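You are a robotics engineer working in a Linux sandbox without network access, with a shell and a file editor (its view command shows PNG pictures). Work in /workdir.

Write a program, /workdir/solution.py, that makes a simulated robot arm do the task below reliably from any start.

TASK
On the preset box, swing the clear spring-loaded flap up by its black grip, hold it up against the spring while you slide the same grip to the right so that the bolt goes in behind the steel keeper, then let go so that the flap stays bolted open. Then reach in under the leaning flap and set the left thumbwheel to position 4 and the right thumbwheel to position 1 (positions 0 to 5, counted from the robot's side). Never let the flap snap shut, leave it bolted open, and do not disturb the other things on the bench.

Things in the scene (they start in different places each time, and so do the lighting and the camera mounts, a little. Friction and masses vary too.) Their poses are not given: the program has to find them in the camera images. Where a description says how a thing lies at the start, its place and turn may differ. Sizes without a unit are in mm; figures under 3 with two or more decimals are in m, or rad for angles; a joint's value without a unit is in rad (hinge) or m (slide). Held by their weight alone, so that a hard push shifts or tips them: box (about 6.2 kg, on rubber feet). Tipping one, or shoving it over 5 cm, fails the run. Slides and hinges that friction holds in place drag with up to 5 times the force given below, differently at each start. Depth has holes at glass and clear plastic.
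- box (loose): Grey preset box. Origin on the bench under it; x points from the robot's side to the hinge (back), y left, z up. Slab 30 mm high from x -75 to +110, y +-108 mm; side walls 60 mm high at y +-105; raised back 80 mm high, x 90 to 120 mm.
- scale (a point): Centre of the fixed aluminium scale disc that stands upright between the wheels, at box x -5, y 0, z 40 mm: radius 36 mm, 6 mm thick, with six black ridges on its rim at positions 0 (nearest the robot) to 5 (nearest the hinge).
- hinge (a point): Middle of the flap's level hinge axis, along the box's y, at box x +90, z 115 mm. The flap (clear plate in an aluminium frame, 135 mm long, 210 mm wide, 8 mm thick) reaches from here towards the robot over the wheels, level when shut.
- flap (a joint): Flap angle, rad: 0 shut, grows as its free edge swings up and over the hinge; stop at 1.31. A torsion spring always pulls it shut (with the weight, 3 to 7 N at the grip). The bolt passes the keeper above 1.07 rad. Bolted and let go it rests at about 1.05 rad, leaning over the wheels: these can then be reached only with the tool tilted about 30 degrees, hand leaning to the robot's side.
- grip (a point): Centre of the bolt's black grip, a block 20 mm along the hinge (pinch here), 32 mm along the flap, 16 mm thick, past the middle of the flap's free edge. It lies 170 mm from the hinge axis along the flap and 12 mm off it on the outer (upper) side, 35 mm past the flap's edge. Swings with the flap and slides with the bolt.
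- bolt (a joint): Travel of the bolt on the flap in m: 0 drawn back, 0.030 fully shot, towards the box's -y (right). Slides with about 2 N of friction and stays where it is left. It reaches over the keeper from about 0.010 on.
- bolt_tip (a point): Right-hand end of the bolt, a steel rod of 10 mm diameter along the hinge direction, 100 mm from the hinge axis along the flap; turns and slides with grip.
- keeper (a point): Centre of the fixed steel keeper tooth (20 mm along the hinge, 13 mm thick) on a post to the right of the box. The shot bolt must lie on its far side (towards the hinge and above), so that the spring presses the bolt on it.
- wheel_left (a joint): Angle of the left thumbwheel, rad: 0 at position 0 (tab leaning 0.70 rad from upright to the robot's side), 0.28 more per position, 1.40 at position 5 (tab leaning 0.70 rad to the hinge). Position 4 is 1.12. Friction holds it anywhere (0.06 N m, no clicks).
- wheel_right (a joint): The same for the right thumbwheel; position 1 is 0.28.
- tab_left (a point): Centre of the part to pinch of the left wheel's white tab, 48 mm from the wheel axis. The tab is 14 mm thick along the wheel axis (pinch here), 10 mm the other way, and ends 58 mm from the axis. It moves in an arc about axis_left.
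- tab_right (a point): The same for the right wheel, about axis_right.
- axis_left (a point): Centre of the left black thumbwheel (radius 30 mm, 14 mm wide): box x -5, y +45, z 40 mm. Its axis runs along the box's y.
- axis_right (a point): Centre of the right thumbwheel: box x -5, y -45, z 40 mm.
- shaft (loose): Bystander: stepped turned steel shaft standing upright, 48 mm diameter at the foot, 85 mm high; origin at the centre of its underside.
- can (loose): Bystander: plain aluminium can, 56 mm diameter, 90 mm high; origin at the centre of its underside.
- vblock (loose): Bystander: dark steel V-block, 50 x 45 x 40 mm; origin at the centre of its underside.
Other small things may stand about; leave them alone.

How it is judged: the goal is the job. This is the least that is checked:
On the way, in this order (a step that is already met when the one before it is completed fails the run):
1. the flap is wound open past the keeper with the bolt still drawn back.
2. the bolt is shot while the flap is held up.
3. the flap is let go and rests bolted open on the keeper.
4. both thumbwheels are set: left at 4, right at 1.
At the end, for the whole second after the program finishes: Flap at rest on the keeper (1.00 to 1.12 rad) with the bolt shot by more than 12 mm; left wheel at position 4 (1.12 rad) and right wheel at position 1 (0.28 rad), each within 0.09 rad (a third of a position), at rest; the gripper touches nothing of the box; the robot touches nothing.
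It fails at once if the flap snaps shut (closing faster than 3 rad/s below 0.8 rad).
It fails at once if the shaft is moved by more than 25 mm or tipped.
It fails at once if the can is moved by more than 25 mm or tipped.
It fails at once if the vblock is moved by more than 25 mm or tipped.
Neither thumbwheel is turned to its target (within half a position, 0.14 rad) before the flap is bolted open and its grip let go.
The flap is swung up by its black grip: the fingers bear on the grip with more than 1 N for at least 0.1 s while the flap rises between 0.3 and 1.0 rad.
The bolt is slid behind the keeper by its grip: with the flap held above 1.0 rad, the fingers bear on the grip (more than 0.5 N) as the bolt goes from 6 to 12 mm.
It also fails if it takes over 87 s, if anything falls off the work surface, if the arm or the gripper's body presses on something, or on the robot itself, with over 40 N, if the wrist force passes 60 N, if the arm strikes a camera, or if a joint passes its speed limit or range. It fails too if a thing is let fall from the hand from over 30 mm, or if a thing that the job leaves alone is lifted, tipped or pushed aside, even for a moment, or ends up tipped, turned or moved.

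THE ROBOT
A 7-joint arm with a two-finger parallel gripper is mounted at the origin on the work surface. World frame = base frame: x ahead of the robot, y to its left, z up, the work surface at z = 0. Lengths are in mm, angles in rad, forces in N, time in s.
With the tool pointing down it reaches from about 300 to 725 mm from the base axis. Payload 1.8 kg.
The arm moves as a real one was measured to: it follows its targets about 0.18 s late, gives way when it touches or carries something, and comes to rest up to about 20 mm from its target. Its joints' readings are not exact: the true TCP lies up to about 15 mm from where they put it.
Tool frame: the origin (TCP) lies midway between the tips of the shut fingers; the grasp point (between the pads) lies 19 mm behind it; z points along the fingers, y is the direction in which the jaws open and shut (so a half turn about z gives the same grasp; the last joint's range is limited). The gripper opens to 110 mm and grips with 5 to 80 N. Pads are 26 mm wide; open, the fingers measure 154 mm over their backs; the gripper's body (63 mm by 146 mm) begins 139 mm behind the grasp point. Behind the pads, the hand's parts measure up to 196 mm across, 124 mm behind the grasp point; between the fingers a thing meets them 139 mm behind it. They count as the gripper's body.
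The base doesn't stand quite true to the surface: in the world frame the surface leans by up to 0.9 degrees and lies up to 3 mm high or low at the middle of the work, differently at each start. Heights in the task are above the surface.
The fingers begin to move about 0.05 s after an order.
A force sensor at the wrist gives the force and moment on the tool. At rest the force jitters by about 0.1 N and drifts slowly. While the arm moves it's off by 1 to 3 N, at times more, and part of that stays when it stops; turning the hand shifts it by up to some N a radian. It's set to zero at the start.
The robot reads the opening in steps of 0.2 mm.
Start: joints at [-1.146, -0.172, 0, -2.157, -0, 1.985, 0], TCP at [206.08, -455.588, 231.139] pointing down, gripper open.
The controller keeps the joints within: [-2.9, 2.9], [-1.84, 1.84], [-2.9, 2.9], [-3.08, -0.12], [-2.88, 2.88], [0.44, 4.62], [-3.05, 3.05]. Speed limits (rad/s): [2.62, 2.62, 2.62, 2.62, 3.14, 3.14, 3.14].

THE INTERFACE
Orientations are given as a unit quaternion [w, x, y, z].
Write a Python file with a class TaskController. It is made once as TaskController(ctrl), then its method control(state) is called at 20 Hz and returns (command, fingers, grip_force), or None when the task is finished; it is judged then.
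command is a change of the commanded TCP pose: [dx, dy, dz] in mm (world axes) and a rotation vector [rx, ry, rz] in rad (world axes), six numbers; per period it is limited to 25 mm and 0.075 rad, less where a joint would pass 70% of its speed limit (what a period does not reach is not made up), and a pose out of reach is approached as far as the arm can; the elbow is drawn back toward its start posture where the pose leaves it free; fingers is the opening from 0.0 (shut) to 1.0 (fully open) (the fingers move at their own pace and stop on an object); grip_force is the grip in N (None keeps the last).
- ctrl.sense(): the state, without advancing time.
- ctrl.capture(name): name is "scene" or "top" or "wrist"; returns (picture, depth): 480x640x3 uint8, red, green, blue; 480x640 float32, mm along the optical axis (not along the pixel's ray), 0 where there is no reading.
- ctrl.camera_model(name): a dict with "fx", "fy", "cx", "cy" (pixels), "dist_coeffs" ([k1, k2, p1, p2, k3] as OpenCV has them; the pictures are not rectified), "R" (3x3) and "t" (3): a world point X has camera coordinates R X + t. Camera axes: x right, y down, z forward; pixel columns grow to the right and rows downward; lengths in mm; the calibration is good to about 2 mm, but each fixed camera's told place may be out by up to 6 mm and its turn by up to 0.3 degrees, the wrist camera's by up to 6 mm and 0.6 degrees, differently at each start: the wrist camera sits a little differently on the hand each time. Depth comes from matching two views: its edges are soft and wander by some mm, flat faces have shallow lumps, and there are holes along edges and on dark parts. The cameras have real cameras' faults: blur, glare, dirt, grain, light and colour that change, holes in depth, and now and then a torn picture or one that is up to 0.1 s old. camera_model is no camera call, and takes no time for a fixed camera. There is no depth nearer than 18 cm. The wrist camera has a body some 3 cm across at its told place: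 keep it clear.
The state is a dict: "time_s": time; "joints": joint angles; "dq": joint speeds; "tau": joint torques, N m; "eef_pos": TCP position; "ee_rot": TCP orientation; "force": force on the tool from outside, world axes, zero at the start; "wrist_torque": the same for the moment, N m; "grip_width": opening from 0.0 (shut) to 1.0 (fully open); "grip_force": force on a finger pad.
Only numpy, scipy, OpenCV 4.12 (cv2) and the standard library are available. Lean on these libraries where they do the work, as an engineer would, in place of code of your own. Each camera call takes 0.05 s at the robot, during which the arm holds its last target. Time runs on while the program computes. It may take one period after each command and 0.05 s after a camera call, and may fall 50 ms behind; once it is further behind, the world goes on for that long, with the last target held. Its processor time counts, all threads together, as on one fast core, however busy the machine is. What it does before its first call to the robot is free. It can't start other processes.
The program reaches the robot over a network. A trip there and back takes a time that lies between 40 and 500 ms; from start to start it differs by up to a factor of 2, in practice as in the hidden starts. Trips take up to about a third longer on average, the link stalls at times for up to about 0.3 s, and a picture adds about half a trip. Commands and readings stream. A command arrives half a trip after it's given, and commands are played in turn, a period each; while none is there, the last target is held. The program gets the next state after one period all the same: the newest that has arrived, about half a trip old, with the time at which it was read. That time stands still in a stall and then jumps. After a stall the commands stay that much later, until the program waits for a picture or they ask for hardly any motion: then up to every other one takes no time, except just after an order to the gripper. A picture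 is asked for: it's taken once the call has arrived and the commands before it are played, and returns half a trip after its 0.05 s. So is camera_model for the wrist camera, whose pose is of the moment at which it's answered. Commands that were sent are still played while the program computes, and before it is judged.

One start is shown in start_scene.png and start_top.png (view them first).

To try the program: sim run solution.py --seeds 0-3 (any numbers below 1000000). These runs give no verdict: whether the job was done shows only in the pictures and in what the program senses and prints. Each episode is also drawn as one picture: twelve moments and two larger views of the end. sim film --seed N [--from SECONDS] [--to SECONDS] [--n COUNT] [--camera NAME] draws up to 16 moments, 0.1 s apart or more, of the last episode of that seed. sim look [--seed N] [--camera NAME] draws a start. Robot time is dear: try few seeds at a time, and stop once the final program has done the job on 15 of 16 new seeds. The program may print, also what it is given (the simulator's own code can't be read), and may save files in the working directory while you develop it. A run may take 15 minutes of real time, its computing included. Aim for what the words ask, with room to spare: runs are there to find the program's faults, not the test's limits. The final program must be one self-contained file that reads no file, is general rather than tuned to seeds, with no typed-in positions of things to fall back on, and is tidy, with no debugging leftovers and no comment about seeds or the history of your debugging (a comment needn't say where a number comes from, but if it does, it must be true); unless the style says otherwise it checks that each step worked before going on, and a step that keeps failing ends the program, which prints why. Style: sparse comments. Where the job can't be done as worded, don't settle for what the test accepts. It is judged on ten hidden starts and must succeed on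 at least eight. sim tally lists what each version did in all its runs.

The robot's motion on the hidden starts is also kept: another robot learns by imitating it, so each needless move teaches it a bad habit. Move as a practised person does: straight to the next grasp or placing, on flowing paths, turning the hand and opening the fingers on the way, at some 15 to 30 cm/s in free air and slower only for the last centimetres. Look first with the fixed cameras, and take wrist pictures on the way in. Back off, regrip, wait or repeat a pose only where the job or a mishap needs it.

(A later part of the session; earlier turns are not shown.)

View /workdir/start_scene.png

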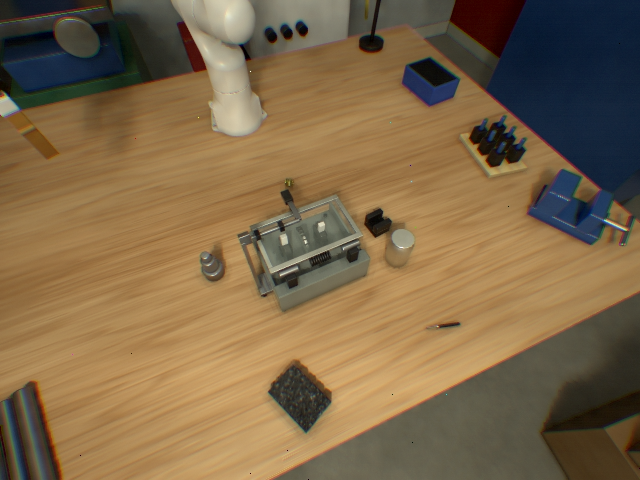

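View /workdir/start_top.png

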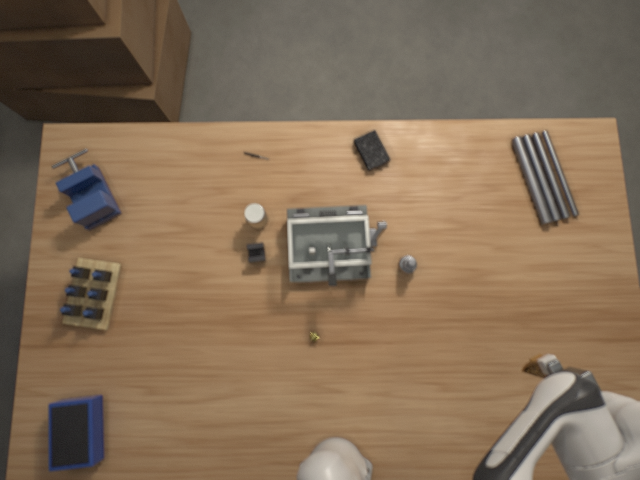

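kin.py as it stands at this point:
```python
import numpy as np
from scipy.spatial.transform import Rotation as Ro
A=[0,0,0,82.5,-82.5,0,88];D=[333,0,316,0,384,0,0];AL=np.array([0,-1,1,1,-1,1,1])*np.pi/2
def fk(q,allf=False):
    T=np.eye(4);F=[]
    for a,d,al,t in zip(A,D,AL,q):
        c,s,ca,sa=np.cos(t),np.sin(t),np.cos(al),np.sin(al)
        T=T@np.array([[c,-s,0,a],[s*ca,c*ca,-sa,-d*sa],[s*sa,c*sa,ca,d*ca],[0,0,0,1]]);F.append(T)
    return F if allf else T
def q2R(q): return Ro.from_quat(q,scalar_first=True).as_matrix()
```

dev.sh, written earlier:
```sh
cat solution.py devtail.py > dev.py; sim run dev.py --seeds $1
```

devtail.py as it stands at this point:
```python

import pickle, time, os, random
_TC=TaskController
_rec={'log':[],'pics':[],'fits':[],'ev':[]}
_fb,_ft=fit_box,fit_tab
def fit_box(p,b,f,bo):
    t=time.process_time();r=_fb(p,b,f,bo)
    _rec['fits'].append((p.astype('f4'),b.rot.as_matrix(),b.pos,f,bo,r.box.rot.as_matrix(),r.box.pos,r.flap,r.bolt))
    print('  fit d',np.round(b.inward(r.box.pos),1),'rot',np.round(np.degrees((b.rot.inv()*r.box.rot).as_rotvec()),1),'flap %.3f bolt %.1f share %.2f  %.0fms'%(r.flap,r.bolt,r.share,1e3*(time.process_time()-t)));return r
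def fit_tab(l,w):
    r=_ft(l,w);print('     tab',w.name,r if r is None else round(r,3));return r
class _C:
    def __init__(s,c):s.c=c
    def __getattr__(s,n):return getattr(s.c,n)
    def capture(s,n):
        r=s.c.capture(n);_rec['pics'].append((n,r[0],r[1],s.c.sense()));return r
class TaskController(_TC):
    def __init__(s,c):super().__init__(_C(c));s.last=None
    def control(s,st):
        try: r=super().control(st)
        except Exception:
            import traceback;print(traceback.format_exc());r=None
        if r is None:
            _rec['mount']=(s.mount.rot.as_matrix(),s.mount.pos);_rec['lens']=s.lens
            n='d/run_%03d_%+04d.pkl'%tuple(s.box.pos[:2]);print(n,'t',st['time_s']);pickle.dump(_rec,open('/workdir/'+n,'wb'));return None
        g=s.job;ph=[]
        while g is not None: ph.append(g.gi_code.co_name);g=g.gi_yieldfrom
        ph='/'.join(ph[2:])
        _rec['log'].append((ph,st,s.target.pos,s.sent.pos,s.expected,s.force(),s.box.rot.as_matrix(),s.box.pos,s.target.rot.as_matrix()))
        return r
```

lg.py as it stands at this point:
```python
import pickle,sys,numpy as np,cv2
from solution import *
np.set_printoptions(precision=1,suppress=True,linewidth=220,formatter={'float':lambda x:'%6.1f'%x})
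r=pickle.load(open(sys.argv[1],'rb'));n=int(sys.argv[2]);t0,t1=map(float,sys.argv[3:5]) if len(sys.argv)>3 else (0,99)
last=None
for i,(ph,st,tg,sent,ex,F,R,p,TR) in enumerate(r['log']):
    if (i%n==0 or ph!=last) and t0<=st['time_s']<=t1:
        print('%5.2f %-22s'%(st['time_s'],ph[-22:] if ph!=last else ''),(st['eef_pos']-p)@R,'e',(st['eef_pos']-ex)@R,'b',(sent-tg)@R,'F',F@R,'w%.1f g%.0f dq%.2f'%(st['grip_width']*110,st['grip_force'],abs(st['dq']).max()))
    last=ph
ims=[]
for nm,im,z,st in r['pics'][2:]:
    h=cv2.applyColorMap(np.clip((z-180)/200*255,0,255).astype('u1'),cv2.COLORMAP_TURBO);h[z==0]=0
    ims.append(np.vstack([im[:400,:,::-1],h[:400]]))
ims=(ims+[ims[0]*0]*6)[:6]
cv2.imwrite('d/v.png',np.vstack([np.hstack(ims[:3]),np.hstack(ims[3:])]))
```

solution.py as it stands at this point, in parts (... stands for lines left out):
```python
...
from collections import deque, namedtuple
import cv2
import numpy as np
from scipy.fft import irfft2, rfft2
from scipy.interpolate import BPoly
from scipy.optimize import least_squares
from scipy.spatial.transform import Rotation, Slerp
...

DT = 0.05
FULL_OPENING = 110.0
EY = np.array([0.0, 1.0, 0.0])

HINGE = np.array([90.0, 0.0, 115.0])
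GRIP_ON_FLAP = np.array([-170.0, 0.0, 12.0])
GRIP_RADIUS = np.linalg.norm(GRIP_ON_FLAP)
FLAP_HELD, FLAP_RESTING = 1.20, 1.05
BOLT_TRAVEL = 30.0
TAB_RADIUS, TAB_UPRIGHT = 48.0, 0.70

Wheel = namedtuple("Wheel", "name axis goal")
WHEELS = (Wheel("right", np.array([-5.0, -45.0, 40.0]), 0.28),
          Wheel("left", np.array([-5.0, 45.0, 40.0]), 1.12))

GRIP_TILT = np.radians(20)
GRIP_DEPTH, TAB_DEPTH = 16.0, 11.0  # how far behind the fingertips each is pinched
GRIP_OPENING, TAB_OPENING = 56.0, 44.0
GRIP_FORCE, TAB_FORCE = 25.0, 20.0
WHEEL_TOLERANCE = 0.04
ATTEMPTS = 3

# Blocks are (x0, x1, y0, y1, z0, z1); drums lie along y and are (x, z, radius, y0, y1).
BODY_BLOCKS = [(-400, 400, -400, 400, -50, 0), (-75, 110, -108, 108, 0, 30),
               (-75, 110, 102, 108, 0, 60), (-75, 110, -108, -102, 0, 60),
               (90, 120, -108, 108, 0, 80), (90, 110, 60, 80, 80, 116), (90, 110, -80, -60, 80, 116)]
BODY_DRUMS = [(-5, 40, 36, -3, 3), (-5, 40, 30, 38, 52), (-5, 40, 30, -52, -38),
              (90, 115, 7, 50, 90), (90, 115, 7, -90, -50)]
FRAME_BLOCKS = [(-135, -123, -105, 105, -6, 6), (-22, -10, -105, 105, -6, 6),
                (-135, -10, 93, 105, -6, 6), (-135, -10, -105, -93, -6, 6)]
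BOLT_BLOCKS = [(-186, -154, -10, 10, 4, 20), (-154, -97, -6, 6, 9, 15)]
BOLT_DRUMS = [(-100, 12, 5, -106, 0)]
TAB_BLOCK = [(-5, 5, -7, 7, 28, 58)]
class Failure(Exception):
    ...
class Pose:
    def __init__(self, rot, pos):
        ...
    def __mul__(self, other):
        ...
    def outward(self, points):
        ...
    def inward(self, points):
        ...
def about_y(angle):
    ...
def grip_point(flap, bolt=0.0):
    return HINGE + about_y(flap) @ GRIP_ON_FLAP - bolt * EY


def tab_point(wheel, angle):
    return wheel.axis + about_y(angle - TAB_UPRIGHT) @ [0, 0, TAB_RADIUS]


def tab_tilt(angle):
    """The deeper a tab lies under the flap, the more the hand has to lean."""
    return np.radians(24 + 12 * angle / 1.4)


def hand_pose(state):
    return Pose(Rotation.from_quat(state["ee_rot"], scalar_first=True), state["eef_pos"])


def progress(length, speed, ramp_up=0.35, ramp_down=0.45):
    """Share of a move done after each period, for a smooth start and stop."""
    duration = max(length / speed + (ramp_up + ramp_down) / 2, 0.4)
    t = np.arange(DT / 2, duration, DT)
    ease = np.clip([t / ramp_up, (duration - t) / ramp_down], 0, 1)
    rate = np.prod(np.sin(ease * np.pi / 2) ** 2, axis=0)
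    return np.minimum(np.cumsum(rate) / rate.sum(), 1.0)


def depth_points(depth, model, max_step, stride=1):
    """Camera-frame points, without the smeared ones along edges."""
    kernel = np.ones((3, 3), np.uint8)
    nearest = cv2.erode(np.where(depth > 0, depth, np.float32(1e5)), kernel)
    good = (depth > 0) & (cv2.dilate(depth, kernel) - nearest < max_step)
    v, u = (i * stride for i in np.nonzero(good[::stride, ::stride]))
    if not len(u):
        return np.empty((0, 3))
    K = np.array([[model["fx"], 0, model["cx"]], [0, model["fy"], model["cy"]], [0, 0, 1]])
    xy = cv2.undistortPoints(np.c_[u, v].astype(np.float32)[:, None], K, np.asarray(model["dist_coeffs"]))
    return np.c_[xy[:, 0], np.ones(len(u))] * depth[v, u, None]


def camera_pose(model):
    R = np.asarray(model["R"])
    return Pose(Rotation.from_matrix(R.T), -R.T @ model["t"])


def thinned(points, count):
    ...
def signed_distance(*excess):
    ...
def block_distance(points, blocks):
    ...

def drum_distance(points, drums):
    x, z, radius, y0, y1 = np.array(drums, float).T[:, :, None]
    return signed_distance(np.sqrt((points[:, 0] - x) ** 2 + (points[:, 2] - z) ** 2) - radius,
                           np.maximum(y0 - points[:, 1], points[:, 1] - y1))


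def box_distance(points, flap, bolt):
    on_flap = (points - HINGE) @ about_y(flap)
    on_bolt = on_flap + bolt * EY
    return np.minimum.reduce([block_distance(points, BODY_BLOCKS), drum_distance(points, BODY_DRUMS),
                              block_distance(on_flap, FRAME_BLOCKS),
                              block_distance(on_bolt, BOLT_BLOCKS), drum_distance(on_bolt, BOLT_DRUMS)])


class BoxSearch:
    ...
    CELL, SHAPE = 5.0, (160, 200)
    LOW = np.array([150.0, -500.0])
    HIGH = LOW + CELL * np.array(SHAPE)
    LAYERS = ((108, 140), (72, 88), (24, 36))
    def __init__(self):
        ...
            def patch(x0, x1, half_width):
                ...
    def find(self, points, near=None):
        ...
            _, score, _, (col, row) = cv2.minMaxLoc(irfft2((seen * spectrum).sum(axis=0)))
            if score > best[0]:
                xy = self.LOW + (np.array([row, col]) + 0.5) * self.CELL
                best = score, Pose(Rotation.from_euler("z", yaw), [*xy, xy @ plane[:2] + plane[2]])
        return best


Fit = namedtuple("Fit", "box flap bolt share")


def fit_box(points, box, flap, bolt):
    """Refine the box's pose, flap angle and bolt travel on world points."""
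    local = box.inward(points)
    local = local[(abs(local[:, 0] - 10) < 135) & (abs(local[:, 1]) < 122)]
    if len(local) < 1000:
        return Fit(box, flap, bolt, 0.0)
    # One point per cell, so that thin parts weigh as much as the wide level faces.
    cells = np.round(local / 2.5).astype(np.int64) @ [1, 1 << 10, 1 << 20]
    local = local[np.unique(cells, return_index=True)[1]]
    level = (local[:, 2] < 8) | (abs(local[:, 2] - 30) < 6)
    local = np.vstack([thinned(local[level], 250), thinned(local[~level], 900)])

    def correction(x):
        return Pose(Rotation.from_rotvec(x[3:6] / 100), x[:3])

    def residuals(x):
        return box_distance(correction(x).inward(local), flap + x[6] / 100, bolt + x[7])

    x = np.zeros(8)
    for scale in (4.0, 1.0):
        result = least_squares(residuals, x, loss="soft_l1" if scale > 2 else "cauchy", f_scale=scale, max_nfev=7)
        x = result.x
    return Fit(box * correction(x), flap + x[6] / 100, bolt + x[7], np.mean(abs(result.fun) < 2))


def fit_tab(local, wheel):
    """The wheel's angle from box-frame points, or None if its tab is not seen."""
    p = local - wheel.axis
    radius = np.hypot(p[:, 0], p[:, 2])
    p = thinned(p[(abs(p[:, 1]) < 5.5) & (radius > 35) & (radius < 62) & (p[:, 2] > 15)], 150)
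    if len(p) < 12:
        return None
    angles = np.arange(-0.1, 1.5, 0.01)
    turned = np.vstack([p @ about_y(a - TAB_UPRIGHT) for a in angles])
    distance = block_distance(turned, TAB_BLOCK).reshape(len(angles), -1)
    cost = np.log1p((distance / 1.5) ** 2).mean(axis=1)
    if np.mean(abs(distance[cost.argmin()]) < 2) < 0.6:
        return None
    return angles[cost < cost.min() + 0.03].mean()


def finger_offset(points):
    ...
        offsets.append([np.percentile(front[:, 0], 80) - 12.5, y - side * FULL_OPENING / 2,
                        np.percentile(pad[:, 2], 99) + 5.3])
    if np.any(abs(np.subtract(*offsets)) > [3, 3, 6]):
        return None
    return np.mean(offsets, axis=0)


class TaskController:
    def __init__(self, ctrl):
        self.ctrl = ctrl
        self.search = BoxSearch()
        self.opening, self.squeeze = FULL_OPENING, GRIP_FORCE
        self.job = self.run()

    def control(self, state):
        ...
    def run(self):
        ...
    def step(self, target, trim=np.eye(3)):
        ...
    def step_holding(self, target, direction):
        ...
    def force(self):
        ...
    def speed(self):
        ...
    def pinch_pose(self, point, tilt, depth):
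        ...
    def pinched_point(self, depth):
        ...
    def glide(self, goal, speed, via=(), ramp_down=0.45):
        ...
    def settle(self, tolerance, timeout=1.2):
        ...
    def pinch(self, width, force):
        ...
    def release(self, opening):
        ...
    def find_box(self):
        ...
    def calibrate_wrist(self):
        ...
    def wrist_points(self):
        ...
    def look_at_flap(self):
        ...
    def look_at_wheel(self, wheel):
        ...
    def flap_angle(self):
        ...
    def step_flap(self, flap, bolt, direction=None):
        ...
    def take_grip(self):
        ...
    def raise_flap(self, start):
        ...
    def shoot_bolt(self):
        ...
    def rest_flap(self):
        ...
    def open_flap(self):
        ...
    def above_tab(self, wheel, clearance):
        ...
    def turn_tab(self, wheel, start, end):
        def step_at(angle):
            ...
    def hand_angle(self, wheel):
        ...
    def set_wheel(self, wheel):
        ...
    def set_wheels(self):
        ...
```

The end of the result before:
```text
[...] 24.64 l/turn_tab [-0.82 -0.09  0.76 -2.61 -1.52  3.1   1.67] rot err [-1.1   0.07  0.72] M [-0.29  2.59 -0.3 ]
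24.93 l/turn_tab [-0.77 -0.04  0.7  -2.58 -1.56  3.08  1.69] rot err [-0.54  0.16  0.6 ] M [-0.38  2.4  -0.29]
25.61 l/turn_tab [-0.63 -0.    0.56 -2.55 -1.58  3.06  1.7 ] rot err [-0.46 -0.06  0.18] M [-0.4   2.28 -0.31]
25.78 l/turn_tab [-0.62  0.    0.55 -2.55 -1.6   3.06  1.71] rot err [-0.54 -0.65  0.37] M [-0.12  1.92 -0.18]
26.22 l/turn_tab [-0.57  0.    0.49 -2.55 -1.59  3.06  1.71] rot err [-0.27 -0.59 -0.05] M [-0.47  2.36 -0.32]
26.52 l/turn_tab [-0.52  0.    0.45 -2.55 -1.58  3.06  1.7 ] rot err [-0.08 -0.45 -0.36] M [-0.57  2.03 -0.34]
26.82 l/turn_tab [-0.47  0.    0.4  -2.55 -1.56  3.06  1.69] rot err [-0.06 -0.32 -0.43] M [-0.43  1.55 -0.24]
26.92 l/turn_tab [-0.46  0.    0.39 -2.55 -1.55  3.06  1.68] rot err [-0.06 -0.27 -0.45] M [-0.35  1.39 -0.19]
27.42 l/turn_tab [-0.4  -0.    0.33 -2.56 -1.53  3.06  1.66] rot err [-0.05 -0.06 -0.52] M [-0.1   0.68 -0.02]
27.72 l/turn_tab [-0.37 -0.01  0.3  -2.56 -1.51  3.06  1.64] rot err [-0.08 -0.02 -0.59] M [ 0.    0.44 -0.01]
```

```bash
cd /workdir; cat > ik.py <<'E'
import pickle,sys,numpy as np
from kin import *
from solution import *
np.set_printoptions(precision=2,suppress=True,linewidth=220)
Q0=np.array([-1.146,-0.172,0,-2.157,0,1.985,0]);LO=np.array([-2.9,-1.84,-2.9,-3.08,-2.88,.44,-3.05]);HI=np.array([2.9,1.84,2.9,-.12,2.88,4.62,3.05])
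def jac(q):
    F=fk(q,True);p=F[-1][:3,3]+348.3*F[-1][:3,2]
    J=np.array([np.r_[np.cross(T[:3,2],p-T[:3,3])/1e3,T[:3,2]] for T in F]).T
    return p,F[-1][:3,:3],J
def ikstep(q,P,R,k=0.02):
    for it in range(3):
        p,r,J=jac(q);e=np.r_[(P-p)/1e3,Ro.from_matrix(R@r.T).as_rotvec()]
        Jp=J.T@np.linalg.inv(J@J.T+1e-5*np.eye(6));d=Jp@e
        if it==0:d+=(np.eye(7)-Jp@J)@(k*(Q0-q))
        q=np.clip(q+d,LO,HI)
    return q
if __name__=='__main__':
  L=pickle.load(open(sys.argv[1],'rb'))['log']
  for k in(.01,.02,.04):
    q=Q0.copy();E=[]
    for i,l in enumerate(L[:-5]):
        q=ikstep(q,l[3],l[8],k);E.append(q-L[i+5][1]['joints'])
    print(k,np.sqrt(np.mean(np.square(E),0)),np.abs(E).max(0))
E
python3 ik.py d/run_525_-015.pkl
cat > ik2.py <<'E'
from ik import *
def run(bx,by,yaw,aR,aL,tilt):
    B=Pose(Ro.from_euler('z',np.radians(yaw)),[bx,by,0])
    def pp(pt,t,d):
        r=Ro.from_euler('xy',[np.pi,-np.radians(t)]);return B*Pose(r,pt+r.apply([0,0,d]))
    R_,L_=WHEELS
    W=[(pp(grip_point(0),20,-55),50),(pp(grip_point(0),20,16),30),(pp(grip_point(.6),20,16),18),(pp(grip_point(1.2),20,16),18),(pp(grip_point(1.05,30),20,16),50),(pp(np.array([-50,-40,220]),25,0),12),
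    (pp(tab_point(R_,.7),tilt(0,.7),-40),15),(pp(tab_point(R_,aR),tilt(0,aR),11),20),(pp(tab_point(R_,.28),tilt(0,.28),11),30),(pp(tab_point(R_,.7),tilt(0,.7),-30),10),(pp(tab_point(L_,.7),tilt(1,.7),-40),15),(pp(tab_point(L_,aL),tilt(1,aL),11),20),(pp(tab_point(L_,1.12),tilt(1,1.12),11),30),(pp(tab_point(L_,.7),tilt(1,.7),-40),20)]
    q=Q0.copy();p,r,_=jac(q);cur=Pose(Ro.from_matrix(r),p);out=[];qs=[]
    for g,n in W:
        sl=Slerp([0,1],Ro.concatenate([cur.rot,g.rot]));m=0
        for i in range(1,n+1):
            qn=ikstep(q,cur.pos+(g.pos-cur.pos)*i/n,sl(i/n).as_matrix(),.02);m=max(m,abs(qn-q).max()*20);q=qn;qs.append(q)
        cur=g;out.append(m)
    qs=np.array(qs);print((bx,by,yaw),np.round(out,1),'q4 %.2f q5 %.2f q7 %.2f'%(qs[:,3].min(),abs(qs[:,4]).max(),abs(qs[:,6]).max()))
for tilt in(lambda w,a:24+12*a/1.4,lambda w,a:31 if w else 30+10*max(0,a-.8)):
    for b in [(525,-15,-13),(586,-48,-16),(546,24,-12),(534,-88,12),(546,52,32),(522,116,14),(498,112,-12),(590,-4,-30),(546,-152,-4),(495,0,0),(495,0,30),(495,100,-30),(495,-100,30)]: run(*b,1.12,.28,tilt)
    print()
E
OMP_NUM_THREADS=1 python3 ik2.py
```

```text
0.01 [0.65 0.13 0.77 0.12 0.93 0.14 0.74] [1.52 0.31 1.7  0.28 1.63 0.29 1.32]
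0.02 [0.65 0.13 0.77 0.12 0.93 0.14 0.74] [1.52 0.31 1.71 0.28 1.64 0.29 1.32]
0.04 [0.65 0.13 0.77 0.12 0.94 0.14 0.75] [1.52 0.31 1.71 0.28 1.64 0.29 1.32]
(525, -15, -13) [0.6 0.2 0.4 0.4 0.  0.6 0.8 2.6 0.8 0.4 0.5 0.5 0.4 1.2] q4 -2.91 q5 0.40 q7 0.51
(586, -48, -16) [0.6 0.2 0.3 0.4 0.  0.7 0.7 3.  1.2 2.7 0.5 1.  0.3 1.1] q4 -2.73 q5 0.30 q7 0.53
(546, 24, -12) [0.7 0.2 0.4 0.4 0.  0.6 0.7 2.  0.6 0.8 0.5 0.6 0.3 1. ] q4 -2.85 q5 0.39 q7 0.58
(534, -88, 12) [0.5 0.2 0.3 0.4 0.1 0.5 0.9 0.5 0.3 0.2 0.3 0.2 0.4 0.7] q4 -2.78 q5 1.61 q7 1.76
(546, 52, 32) [0.6 0.2 0.3 0.4 0.1 0.5 0.7 0.4 0.3 0.2 0.3 0.2 0.3 0.5] q4 -2.74 q5 1.50 q7 1.77
(522, 116, 14) [0.7 0.2 0.4 0.4 0.  0.6 0.7 1.7 0.9 0.3 0.5 0.3 0.8 3.5] q4 -2.88 q5 1.83 q7 1.77
(498, 112, -12) [0.8 0.2 0.3 0.3 0.  0.6 0.8 1.  0.3 0.4 0.4 0.4 0.2 0.7] q4 -2.94 q5 0.50 q7 0.74
(590, -4, -30) [0.6 0.2 0.3 0.4 0.1 0.6 1.  0.9 0.2 0.8 0.4 0.4 0.2 0.4] q4 -2.70 q5 0.33 q7 0.89
(546, -152, -4) [0.4 0.2 0.3 0.4 0.  0.6 1.1 0.7 0.5 0.2 0.5 0.2 0.9 1.5] q4 -2.74 q5 1.69 q7 1.67
(495, 0, 0) [0.6 0.2 0.4 0.4 0.  0.6 0.8 1.5 0.8 0.3 0.5 0.2 0.3 0.9] q4 -2.99 q5 0.64 q7 0.64
(495, 0, 30) [0.5 0.2 0.3 0.3 0.1 0.5 0.8 0.4 0.2 0.2 0.3 0.2 0.3 0.5] q4 -2.89 q5 1.54 q7 1.85
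(495, 100, -30) [0.8 0.2 0.3 0.3 0.1 0.5 0.6 0.6 0.2 0.4 0.4 0.3 0.1 0.4] q4 -2.87 q5 0.48 q7 0.95
(495, -100, 30) [0.5 0.1 0.3 0.3 0.  0.5 0.6 0.3 0.2 0.2 0.4 0.2 0.2 0.4] q4 -2.80 q5 1.32 q7 1.92

(525, -15, -13) [0.6 0.2 0.4 0.4 0.  0.6 0.8 2.5 0.7 0.7 0.5 0.7 0.3 1.2] q4 -2.92 q5 0.39 q7 0.48
(586, -48, -16) [0.6 0.2 0.3 0.4 0.  0.7 0.7 3.1 0.7 2.7 0.5 0.8 0.3 1.2] q4 -2.73 q5 0.32 q7 0.57
(546, 24, -12) [0.7 0.2 0.4 0.4 0.  0.6 0.7 2.  0.5 1.2 0.5 0.6 0.3 1. ] q4 -2.86 q5 0.39 q7 0.58
(534, -88, 12) [0.5 0.2 0.3 0.4 0.1 0.5 0.9 0.5 0.1 0.4 0.2 0.4 0.1 0.3] q4 -2.79 q5 1.43 q7 1.70
(546, 52, 32) [0.6 0.2 0.3 0.4 0.1 0.5 0.7 0.3 0.1 0.3 0.3 0.3 0.1 0.3] q4 -2.74 q5 1.38 q7 1.71
(522, 116, 14) [0.7 0.2 0.4 0.4 0.  0.6 0.7 1.5 0.3 1.2 0.5 1.5 1.3 4.8] q4 -2.88 q5 1.75 q7 1.69
(498, 112, -12) [0.8 0.2 0.3 0.3 0.  0.6 0.8 1.  0.3 0.6 0.4 0.4 0.2 0.7] q4 -2.95 q5 0.50 q7 0.73
(590, -4, -30) [0.6 0.2 0.3 0.4 0.1 0.6 1.  0.9 0.2 0.7 0.4 0.3 0.1 0.5] q4 -2.70 q5 0.31 q7 0.89
(546, -152, -4) [0.4 0.2 0.3 0.4 0.  0.6 1.1 0.6 0.2 0.6 0.4 0.8 0.3 0.3] q4 -2.74 q5 1.41 q7 1.57
(495, 0, 0) [0.6 0.2 0.4 0.4 0.  0.6 0.8 1.5 0.6 0.6 0.5 0.3 0.2 1.1] q4 -3.01 q5 0.64 q7 0.64
(495, 0, 30) [0.5 0.2 0.3 0.3 0.1 0.5 0.8 0.4 0.2 0.4 0.3 0.3 0.1 0.3] q4 -2.90 q5 1.39 q7 1.83
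(495, 100, -30) [0.8 0.2 0.3 0.3 0.1 0.5 0.6 0.6 0.2 0.4 0.4 0.3 0.1 0.4] q4 -2.89 q5 0.48 q7 0.99
(495, -100, 30) [0.5 0.1 0.3 0.3 0.  0.5 0.6 0.3 0.1 0.2 0.4 0.2 0.1 0.2] q4 -2.81 q5 1.22 q7 1.89
```

```bash
cd /workdir; cat > id2.py <<'E'
import pickle,sys,numpy as np
from scipy.optimize import least_squares
from scipy.signal import lfilter
def fit(S,M,name):
    def model(x):
        n=np.arange(len(S));D=np.array([np.interp(n-x[0],n,S[:,k]-S[0,k]) for k in range(3)]).T
        return lfilter([x[1]],[1,x[1]-1],D,axis=0)+S[0]
    def res(x):
        P=model(x);V=np.gradient(P,axis=0);U=V/(np.linalg.norm(V,axis=1)[:,None]+.2)
        return (P-x[2]*U-M).ravel()
    r=least_squares(res,[4,.4,3],loss='soft_l1',f_scale=2);print(name,r.x,r.x[0]+1/r.x[1]-1,np.std(r.fun))
log,_=pickle.load(open('d/ex1.pkl','rb'));fit(np.array([l[1] for l in log]),np.array([l[0]['eef_pos'] for l in log]),'ex1')
for f in sys.argv[1:]:
    L=pickle.load(open(f,'rb'))['log'];L=[l for l in L if l[0].startswith('take')];fit(np.array([l[3] for l in L]),np.array([l[1]['eef_pos'] for l in L]),f)
E
python3 id2.py d/run*pkl
```

```text
ex1 [4.11593808 0.42633958 4.80964169] 5.461486204268151 3.5826801329458795
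d/run_525_-015.pkl [4.85620536 0.44568383 5.52418401] 6.099948430571818 2.7941821261426676
```

```bash
cd /workdir; python3 - <<'E'
s=open('solution.py').read()
head=s[:s.index("class TaskController:")]
head=head.replace("FLAP_HELD, FLAP_RESTING = 1.20, 1.05","FLAP_HELD, FLAP_RESTING = 1.21, 1.05")
head=head.replace("GRIP_OPENING, TAB_OPENING = 56.0, 44.0\nGRIP_FORCE, TAB_FORCE = 25.0, 20.0\nWHEEL_TOLERANCE = 0.04\n","GRIP_OPENING, TAB_OPENING = 58.0, 50.0\nGRIP_FORCE, TAB_FORCE = 25.0, 18.0\nWHEEL_TOLERANCE = 0.05\n")
head=head.replace("ATTEMPTS = 3\n","""ATTEMPTS = 3

COMPLIANCE = np.diag([3.2, 3.0, 1.4])  # mm per N along the tool's axes
SLACK = 4.5  # how far joint friction leaves the hand behind its command
""")
a=head.index("def tab_tilt");b=head.index("def hand_pose")
head=head[:a]+'''def tab_tilt(wheel, angle):
    """Over the right wheel the camera has to lean clear of the raised grip."""
    return np.radians(30 + 10 * max(angle - 0.8, 0) if wheel.name == "right" else 31)


'''+head[b:]
a=head.index("def depth_points");b=head.index("def camera_pose")
head=head[:a]+'''def pixel_rays(model):
    K = np.array([[model["fx"], 0, model["cx"]], [0, model["fy"], model["cy"]], [0, 0, 1]])
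    size = (640, 480)
    # With the intrinsics undone by the rectifying matrix, the maps hold each pixel's normalised coordinates.
    v, u = np.mgrid[:size[1], :size[0]].astype(np.float32)
    xy = cv2.undistortPoints(np.dstack([u, v]).reshape(-1, 1, 2), K, np.asarray(model["dist_coeffs"]))
    return np.dstack([xy.reshape(480, 640, 2), np.ones_like(u)])


def depth_points(depth, rays, max_step):
    """Camera-frame points, without the smeared ones along edges."""
    kernel = np.ones((3, 3), np.uint8)
    nearest = cv2.erode(np.where(depth > 0, depth, np.float32(1e5)), kernel)
    good = (depth > 0) & (cv2.dilate(depth, kernel) - nearest < max_step)
    return (rays * depth[..., None]).reshape(-1, 3).compress(good.ravel(), axis=0)


'''.replace('''    size = (640, 480)
    # With the intrinsics undone by the rectifying matrix, the maps hold each pixel's normalised coordinates.
''','').replace("[:size[1], :size[0]]","[:480, :640]")+head[b:]
head=head.replace("def box_distance(points, flap, bolt):","def box_distance(points, flap, bolt):")
a=head.index("Fit = namedtuple");b=head.index("def fit_tab")
head=head[:a]+'''def fit_box(points, box, flap, bolt):
    """Refine the box's pose on world points; also gives the share of them that lie on it."""
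    local = box.inward(points[::3])
    local = local[(abs(local[:, 0] - 10) < 135) & (abs(local[:, 1]) < 122)]
    if len(local) < 1000:
        return box, 0.0
    # One point per cell, and few on the wide level faces, so that the thin parts count.
    cells = np.round(local / 2.5).astype(np.int64) @ [1, 1 << 10, 1 << 20]
    local = local[np.unique(cells, return_index=True)[1]]
    level = (local[:, 2] < 8) | (abs(local[:, 2] - 30) < 6)
    local = np.vstack([thinned(local[level], 200), thinned(local[~level], 700)])

    def correction(x):
        return Pose(Rotation.from_rotvec(x[3:] / 100), x[:3])

    def residuals(x):
        return box_distance(correction(x).inward(local), flap, bolt)

    rough = least_squares(residuals, np.zeros(6), loss="soft_l1", f_scale=4, max_nfev=7)
    fine = least_squares(residuals, rough.x, loss="cauchy", f_scale=1, max_nfev=7)
    return box * correction(fine.x), np.mean(abs(fine.fun) < 2)


'''+head[b:]
body='''class Servo:
    """Makes the soft, late arm follow a target pose, by leading it with the error that is seen."""

    def __init__(self, state):
        self.target = self.sent = hand_pose(state)
        self.time = state["time_s"]
        self.under_way = deque([np.array([self.target.pos, np.zeros(3)])] * 5, maxlen=5)
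        self.due = self.under_way[0]
        self.slack, self.bias, self.push = np.zeros((3, 3))

    def shortfall(self, state):
        """How much more lead the arm needs than it has, and a weight that falls with its speed."""
        periods = round((state["time_s"] - self.time) / DT)
        self.time = state["time_s"]
        for _ in range(periods - 1 if periods > 3 else 0):
            self.due = self.due + 0.45 * (self.under_way[0] - self.due)
            self.under_way.append(self.under_way[-1])
        change = 0.45 * (self.under_way[0] - self.due)
        self.due = self.due + change
        due_target, due_lead = self.due
        weight = 1 / (1 + (np.linalg.norm(change[0]) / DT / 110) ** 2)
        return due_target + due_lead - state["eef_pos"] - self.bias - self.push, weight

    def send(self, target):
        slack = self.slack + target.pos - self.target.pos
        self.slack = slack * SLACK / max(np.linalg.norm(slack), SLACK)
        self.under_way.append(np.array([target.pos, self.bias + self.push]))
        command = Pose(target.rot, target.pos + self.slack + self.bias + self.push)
        delta = np.r_[command.pos - self.sent.pos, (command.rot * self.sent.rot.inv()).as_rotvec()]
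        self.target, self.sent = target, command
        return delta


class TaskController:
    def __init__(self, ctrl):
        self.ctrl = ctrl
        self.search = BoxSearch()
        self.opening, self.squeeze = FULL_OPENING, GRIP_FORCE
        self.force_zero, self.load = np.zeros((2, 3))
        self.angles = {}
        self.times = deque([-np.inf] * 3, maxlen=3)
        self.job = self.run()

    def control(self, state):
        self.state = state
        self.times.append(state["time_s"])
        if self.times[-1] - self.times[0] < 0.015:  # the link has stalled
            return self.order(np.zeros(6))
        try:
            return next(self.job, None)
        except Failure as reason:
            print(f"Stopped: {reason}")
            return None

    def run(self):
        self.servo = Servo(self.state)
        self.find_box()
        self.calibrate_wrist()
        yield from self.open_flap()
        yield from self.set_wheels()

    # Motion

    def order(self, delta):
        return delta, self.opening / FULL_OPENING, self.squeeze

    def step_free(self, target):
        if np.linalg.norm(self.force()) > 20:
            raise Failure("the hand ran into something")
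        shortfall, weight = self.servo.shortfall(self.state)
        self.servo.bias = np.clip(self.servo.bias + 0.14 * weight * shortfall, -30, 30)
        return self.order(self.servo.send(target))

    def step_loaded(self, target, turn, firm):
        """Move a held part. `self.load` is the force put on it, along the box's axes turned by `turn`
        about y. On the axes in `firm` it is adapted to follow the target; on the others it yields."""
        if np.linalg.norm(self.force()) > 35:
            raise Failure("the held part is jammed")
        axes = self.box.rot.as_matrix() @ about_y(turn)
        tool = target.rot.as_matrix()
        lead_per_newton = tool @ COMPLIANCE @ tool.T @ axes
        shortfall, weight = self.servo.shortfall(self.state)
        for i, axis in enumerate(axes.T):
            if i in firm:
                self.load[i] += 0.25 * weight * (axis @ shortfall) / (axis @ lead_per_newton[:, i])
            else:
                felt = axis @ self.force()
                self.load[i] += 0.05 * (felt - np.clip(felt, -2, 2))
        self.load = np.clip(self.load, -25, 25)
        self.servo.push = lead_per_newton @ self.load
        return self.order(self.servo.send(target))

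    def step_still(self):
        self.servo.shortfall(self.state)
        return self.order(self.servo.send(self.servo.target))

    def force(self):
        return self.state["force"] - self.force_zero

    def pinch_pose(self, point, tilt, depth):
        """Hand pose that has the box-frame point `depth` behind the fingertips."""
        rot = Rotation.from_euler("xy", [np.pi, -tilt])
        return self.box * Pose(rot, point + rot.apply([0, 0, depth]))

    def pinched_point(self, depth):
        return self.box.inward(hand_pose(self.state).outward(np.array([0, 0, -depth])))

    def glide(self, goal, speed, via=(), ramp_down=0.5):
        """Free move on a Bezier curve with the control points `via`."""
        start = self.servo.target
        curve = BPoly(np.array([start.pos, *via, goal.pos])[:, None], [0, 1])
        u = np.linspace(0, 1, 60)
        arc = np.r_[0, np.cumsum(np.linalg.norm(np.diff(curve(u), axis=0), axis=1))]
        turn = Slerp([0, 1], Rotation.concatenate([start.rot, goal.rot]))
        for share in progress(arc[-1], speed, ramp_down=ramp_down):
            yield self.step_free(Pose(turn(share), curve(np.interp(share * arc[-1], arc, u))))

    def settle(self, tolerance, speed=25):
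        last = None
        for _ in range(25):
            pos, time = self.state["eef_pos"], self.state["time_s"]
            if (last and np.linalg.norm(pos - self.servo.target.pos) < tolerance
                    and np.linalg.norm(pos - last[0]) < speed * (time - last[1])):
                return
            last = pos, time
            yield self.step_free(self.servo.target)

    def pinch(self, width, force):
        """Shut the fingers; tells whether a thing of that width is between them."""
        self.force_zero, self.load = self.state["force"], np.zeros(3)
        self.opening, self.squeeze = 0.0, force
        for _ in range(30):
            yield self.step_still()
            gap = self.state["grip_width"] * FULL_OPENING
            if gap < width + 3 and self.state["grip_force"] > 0.6 * force:
                return gap > width - 6
        return False

    def release(self, opening):
        """Take the load off first, so that the arm does not spring away as the fingers open."""
        servo = self.servo
        rest = servo.target.pos + servo.slack + servo.push
        servo.target = Pose(servo.target.rot, self.state["eef_pos"])
        servo.slack, servo.push = np.zeros(3), rest - servo.target.pos
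        for share in (0.65, 0.35, 0.1, 0, 0):
            servo.push = share * (rest - servo.target.pos)
            yield self.step_still()
        self.opening = opening
        for _ in range(30):
            yield self.step_still()
            if self.state["grip_width"] * FULL_OPENING > opening - 22:
                return
        raise Failure("the fingers did not open")

    # Seeing

    def find_box(self):
        for name in ("top", "scene") * 2:
            model = self.ctrl.camera_model(name)
            points = depth_points(self.ctrl.capture(name)[1], pixel_rays(model), 40)
            score, self.box = self.search.find(camera_pose(model).outward(points))
            if score > 0.4:
                return
        raise Failure("the box was not found")

    def calibrate_wrist(self):
        model = self.ctrl.camera_model("wrist")
        hand, camera = hand_pose(self.ctrl.sense()), camera_pose(model)
        self.mount = Pose(hand.rot.inv() * camera.rot, hand.inward(camera.pos))
        self.rays = pixel_rays(model)
        for _ in range(ATTEMPTS):
            points = depth_points(self.ctrl.capture("wrist")[1], self.rays, 25)
            offset = finger_offset(self.mount.outward(points[points[:, 2] < 300]))
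            if offset is not None:
                self.mount.pos -= offset
                return
        raise Failure("the wrist camera does not see the fingers")

    def wrist_points(self):
        depth = self.ctrl.capture("wrist")[1]
        self.state = self.ctrl.sense()
        p = self.mount.outward(depth_points(depth, self.rays, 9))
        on_fingers = ((p[:, 2] < 4) & (abs(p[:, 0]) < 17)
                      & (abs(p[:, 1]) > self.state["grip_width"] * FULL_OPENING / 2 - 1))
        return hand_pose(self.state).outward(p.compress(~on_fingers, axis=0))

    def look_at_flap(self):
        for _ in range(ATTEMPTS):
            points = self.wrist_points()
            score, rough = self.search.find(points[::2], near=self.box)
            if score > 0.25:
                box, share = fit_box(points, rough, 0.0, 0.0)
                if share > 0.7:
                    self.box = box
                    return
        raise Failure("the wrist camera does not find the shut flap")

    def look_at_wheel(self, wheel):
        """Updates the box's pose and the angles of the wheels in sight; tells whether `wheel` is one."""
        for _ in range(ATTEMPTS):
            points = self.wrist_points()
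            box, share = fit_box(points, self.box, FLAP_RESTING, BOLT_TRAVEL)
            local = box.inward(points)
            local = local.compress((abs(local[:, 0]) < 65) & (local[:, 2] > 55), axis=0)
            seen = {w.name: fit_tab(local, w) for w in WHEELS}
            if share > 0.7 and seen[wheel.name] is not None:
                self.box = box
                self.angles.update({name: a for name, a in seen.items() if a is not None})
                return True
        return False

    # The flap

    def flap_angle(self):
        arm = self.pinched_point(GRIP_DEPTH) - HINGE
        return np.arctan2(arm[2], -arm[0]) - GRIP_LEAD

    def step_flap(self, flap, bolt, firm=(2,)):
        return self.step_loaded(self.pinch_pose(grip_point(flap, bolt), GRIP_TILT, GRIP_DEPTH), flap + GRIP_LEAD, firm)

    def take_grip(self):
        self.opening = GRIP_OPENING

        def at(depth):
            return self.pinch_pose(grip_point(0), GRIP_TILT, depth)

        via = [at(-120).pos]
        for _ in range(ATTEMPTS):
            yield from self.glide(at(-55), 280, via)
            yield from self.settle(15)
            self.look_at_flap()
            yield from self.glide(at(GRIP_DEPTH), 130, [at(-25).pos])
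            yield from self.settle(4)
            if (yield from self.pinch(20, GRIP_FORCE)):
                return
            yield from self.release(GRIP_OPENING)
            via = []
        raise Failure("the flap's grip could not be pinched")

    def raise_flap(self, start, bolt):
        # A light push to the left keeps the bolt drawn back against its stop.
        for i, share in enumerate(np.r_[progress((FLAP_HELD - start) * GRIP_RADIUS, 150), np.ones(40)]):
            if i < 5:
                self.load += [0, 0.1, 0.8]
            yield self.step_flap(start + share * (FLAP_HELD - start), bolt * (1 - share))
            if share > 0.999 and self.flap_angle() > FLAP_HELD - 0.07:
                return
        raise Failure("the flap did not rise past the keeper")

    def shoot_bolt(self):
        """Slide the grip to the right; gives the bolt's place in the box frame, or None if it is blocked."""
        start = -self.pinched_point(GRIP_DEPTH)[1]
        first = -self.box.inward(self.servo.target.pos)[1]
        preload = (-3 - self.load[1]) / 5
        for i, share in enumerate(np.r_[progress(BOLT_TRAVEL, 60, 0.25, 0.25), np.ones(40)]):
            if i < 5:
                self.load[1] += preload
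            bolt = first + share * (start + BOLT_TRAVEL - first)
            yield self.step_flap(FLAP_HELD, bolt, firm=(1, 2))
            travel = -self.pinched_point(GRIP_DEPTH)[1] - start
            if share > 0.999 and (travel > BOLT_TRAVEL - 4 or self.box.rot.apply(EY) @ self.force() > 18):
                break
        return bolt if travel > 20 else None

    def rest_flap(self, bolt):
        """Lower the flap until the keeper takes the spring's load; tells whether it did."""
        up = self.box.rot.apply(about_y(FLAP_RESTING) @ [0, 0, 1])
        recent = deque(maxlen=4)
        for flap in np.arange(FLAP_HELD, 0.7, -0.35 * DT):
            yield self.step_flap(flap, bolt)
            recent.append(self.flap_angle())
            if recent[-1] < 0.93:
                break
            if recent[-1] < 1.14 and flap < 1.0 and np.ptp(recent) < 0.01 and up @ self.force() > 1:
                return True
        return False

    def open_flap(self):
        yield from self.take_grip()
        flap, bolt = 0.0, 0.0
        for _ in range(ATTEMPTS):
            yield from self.raise_flap(flap, bolt)
            bolt = yield from self.shoot_bolt()
            if bolt is not None and (yield from self.rest_flap(bolt)):
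                yield from self.release(TAB_OPENING)
                return
            flap, bolt = min(self.flap_angle(), FLAP_HELD), -self.pinched_point(GRIP_DEPTH)[1]
        raise Failure("the bolt does not catch behind the keeper")

    # The wheels

    def at_tab(self, wheel, angle, depth):
        return self.pinch_pose(tab_point(wheel, angle), tab_tilt(wheel, angle), depth)

    def hand_angle(self, wheel):
        arm = self.pinched_point(TAB_DEPTH) - wheel.axis
        return np.arctan2(arm[0], arm[2]) + TAB_UPRIGHT

    def turn_tab(self, wheel, turn):
        start, sense = self.hand_angle(wheel), np.sign(turn)
        if self.load[0] * sense <= 0:
            preload = (sense * max(2.0, 0.7 * abs(self.load[0])) - self.load[0]) / 5
        else:
            preload = 0.0
        for i, share in enumerate(np.r_[progress(abs(turn) * TAB_RADIUS, 50), np.ones(60)]):
            if i < 5:
                self.load[0] += preload
            angle = start + share * turn
            yield self.step_loaded(self.at_tab(wheel, angle, TAB_DEPTH), angle - TAB_UPRIGHT, firm=(0,))
            if share > 0.999 and (start + turn - self.hand_angle(wheel)) * sense < 0.02:
                return

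    def set_wheel(self, wheel):
        angle = self.angles[wheel.name]
        yield from self.glide(self.at_tab(wheel, angle, TAB_DEPTH), 90, [self.at_tab(wheel, angle, -15).pos])
        yield from self.settle(4)
        if (yield from self.pinch(14, TAB_FORCE)):
            for _ in range(ATTEMPTS):
                yield from self.turn_tab(wheel, wheel.goal - self.angles[wheel.name])
                self.angles[wheel.name] = wheel.goal
                self.look_at_wheel(wheel)
                if abs(self.angles[wheel.name] - wheel.goal) < WHEEL_TOLERANCE:
                    break
        yield from self.release(TAB_OPENING)

    def set_wheels(self):
        wheel = WHEELS[0]
        via = [self.servo.target.pos + self.box.rot.apply([-90, 0, 0])]
        for _ in range(2 * ATTEMPTS + 1):
            yield from self.glide(self.at_tab(wheel, TAB_UPRIGHT, -40), 190, via)
            yield from self.settle(15)
            if not self.look_at_wheel(wheel):
                raise Failure(f"the {wheel.name} wheel's tab is not seen")
            unset = [w for w in WHEELS if abs(self.angles.get(w.name, np.inf) - w.goal) > WHEEL_TOLERANCE + 0.01]
            if not unset:
                print("Done: flap bolted open;", ", ".join(f"{n} wheel at {a:.2f} rad" for n, a in self.angles.items()))
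                return
            if wheel in unset:
                yield from self.set_wheel(wheel)
                unset.remove(wheel)
            via = [self.at_tab(w, TAB_UPRIGHT, -55).pos for w in (wheel, *unset)] if unset else []
            wheel = unset[0] if unset else wheel
        raise Failure("the wheels could not be set")
'''
head=head.replace("GRIP_RADIUS = np.linalg.norm(GRIP_ON_FLAP)\n","GRIP_RADIUS = np.linalg.norm(GRIP_ON_FLAP)\nGRIP_LEAD = np.arcsin(GRIP_ON_FLAP[2] / GRIP_RADIUS)\n")
open('solution.py','w').write(head+body)
d=open('devtail.py').read()
a=d.index("    _rec['fits']");b=d.index("def fit_tab")
d=d[:a]+"""    print('  fit d',np.round(b.inward(r[0].pos),1),'rot',np.round(np.degrees((b.rot.inv()*r[0].rot).as_rotvec()),1),'share %.2f  %.0fms'%(r[1],1e3*(time.process_time()-t)),end=' ' if f else '\\n');return r
"""+d[b:]
d=d.replace("print('     tab',w.name,r if r is None else round(r,3))","print(w.name,r if r is None else round(r,3),end=' ' if w.name=='right' else '\\n')")
d=d.replace("s.lens","s.rays").replace("s.target.pos,s.sent.pos,s.expected","s.servo.target.pos,s.servo.sent.pos,s.servo.due[0]").replace("s.target.rot.as_matrix()","s.servo.target.rot.as_matrix(),s.load.copy()")
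d=d.replace("print(n,'t',st['time_s'])","print(n,'yaw %.0f'%np.degrees(s.box.rot.as_rotvec()[2]),' '.join('%s@%.1f'%(l[0].split('/')[-1],l[1]['time_s']) for k,l in enumerate(_rec['log']) if k==0 or l[0]!=_rec['log'][k-1][0]))")
open('devtail.py','w').write(d)
g=open('lg.py').read().replace("R,p,TR)","R,p,TR,ld)").replace("'b',(sent-tg)@R,","'b',(sent-tg)@R,'L',ld,").replace("%6.1f","%5.1f").replace("%-22s","%-10s").replace("ph[-22:]","ph.split('/')[-1][:10]")
open('lg.py','w').write(g)
E
bash dev.sh 0; python3 lg.py d/run_52*pkl 4 2.4 31; ls -t d | head -3
```

```text
seed 0: ran (26.07 s, 0.62 s of it while the program computed)
  peaks (forces smoothed over 0.04 s; joint_speed as a share of its limit): {'wrist_N': 12.92, 'joint_speed': 0.69}
  printed:
      fit d [0.3 1.9 0.2] rot [-0.  -0.7 -0.9] share 0.90  80ms
      fit d [-2.7  4.8 -1. ] rot [0.1 0.4 0.3] share 0.87  80ms right 0.765 left None
      fit d [-2.5  1.5 -1.3] rot [0.2 0.3 0.3] share 0.89  68ms right 0.34 left None
      fit d [-0.2  0.2 -0.5] rot [ 0.2 -0.1 -0.2] share 0.88  84ms right 0.305 left None
      fit d [ 4.2 -0.3  1.4] rot [-0.1 -0.1 -0.1] share 0.88  80ms right 0.295 left 0.46
      fit d [-1.8 -1.4 -3.3] rot [0.1 0.1 0.1] share 0.97  80ms right 0.3 left 1.105
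      fit d [1.1 1.2 3.2] rot [-0.1 -0.3  0. ] share 0.86  76ms right 0.29 left 1.13
    Done: flap bolted open; right wheel at 0.29 rad, left wheel at 1.13 rad
    d/run_527_-014.pkl yaw -12 glide@0.0 settle@2.7 glide@3.0 settle@4.2 pinch@5.0 raise_flap@5.2 shoot_bolt@7.1 rest_flap@8.4 release@9.4 glide@9.8 settle@11.1 glide@11.4 settle@12.6 pinch@12.8 turn_tab@13.1 release@16.7 glide@17.4 settle@18.5 glide@18.8 settle@20.1 pinch@20.4 turn_tab@20.7 release@21.7 glide@22.5 settle@23.3
seed 0 drawn, picture: /workdir/pics/film_14_0.png
1 run
run_527_-014.pkl
v.png
run_525_-015.pkl
Traceback (most recent call last):
  File "/workdir/lg.py", line 4, in <module>
    r=pickle.load(open(sys.argv[1],'rb'));n=int(sys.argv[2]);t0,t1=map(float,sys.argv[3:5]) if len(sys.argv)>3 else (0,99)
                                            ~~~^^^^^^^^^^^^^
ValueError: invalid literal for int() with base 10: 'd/run_527_-014.pkl'
```

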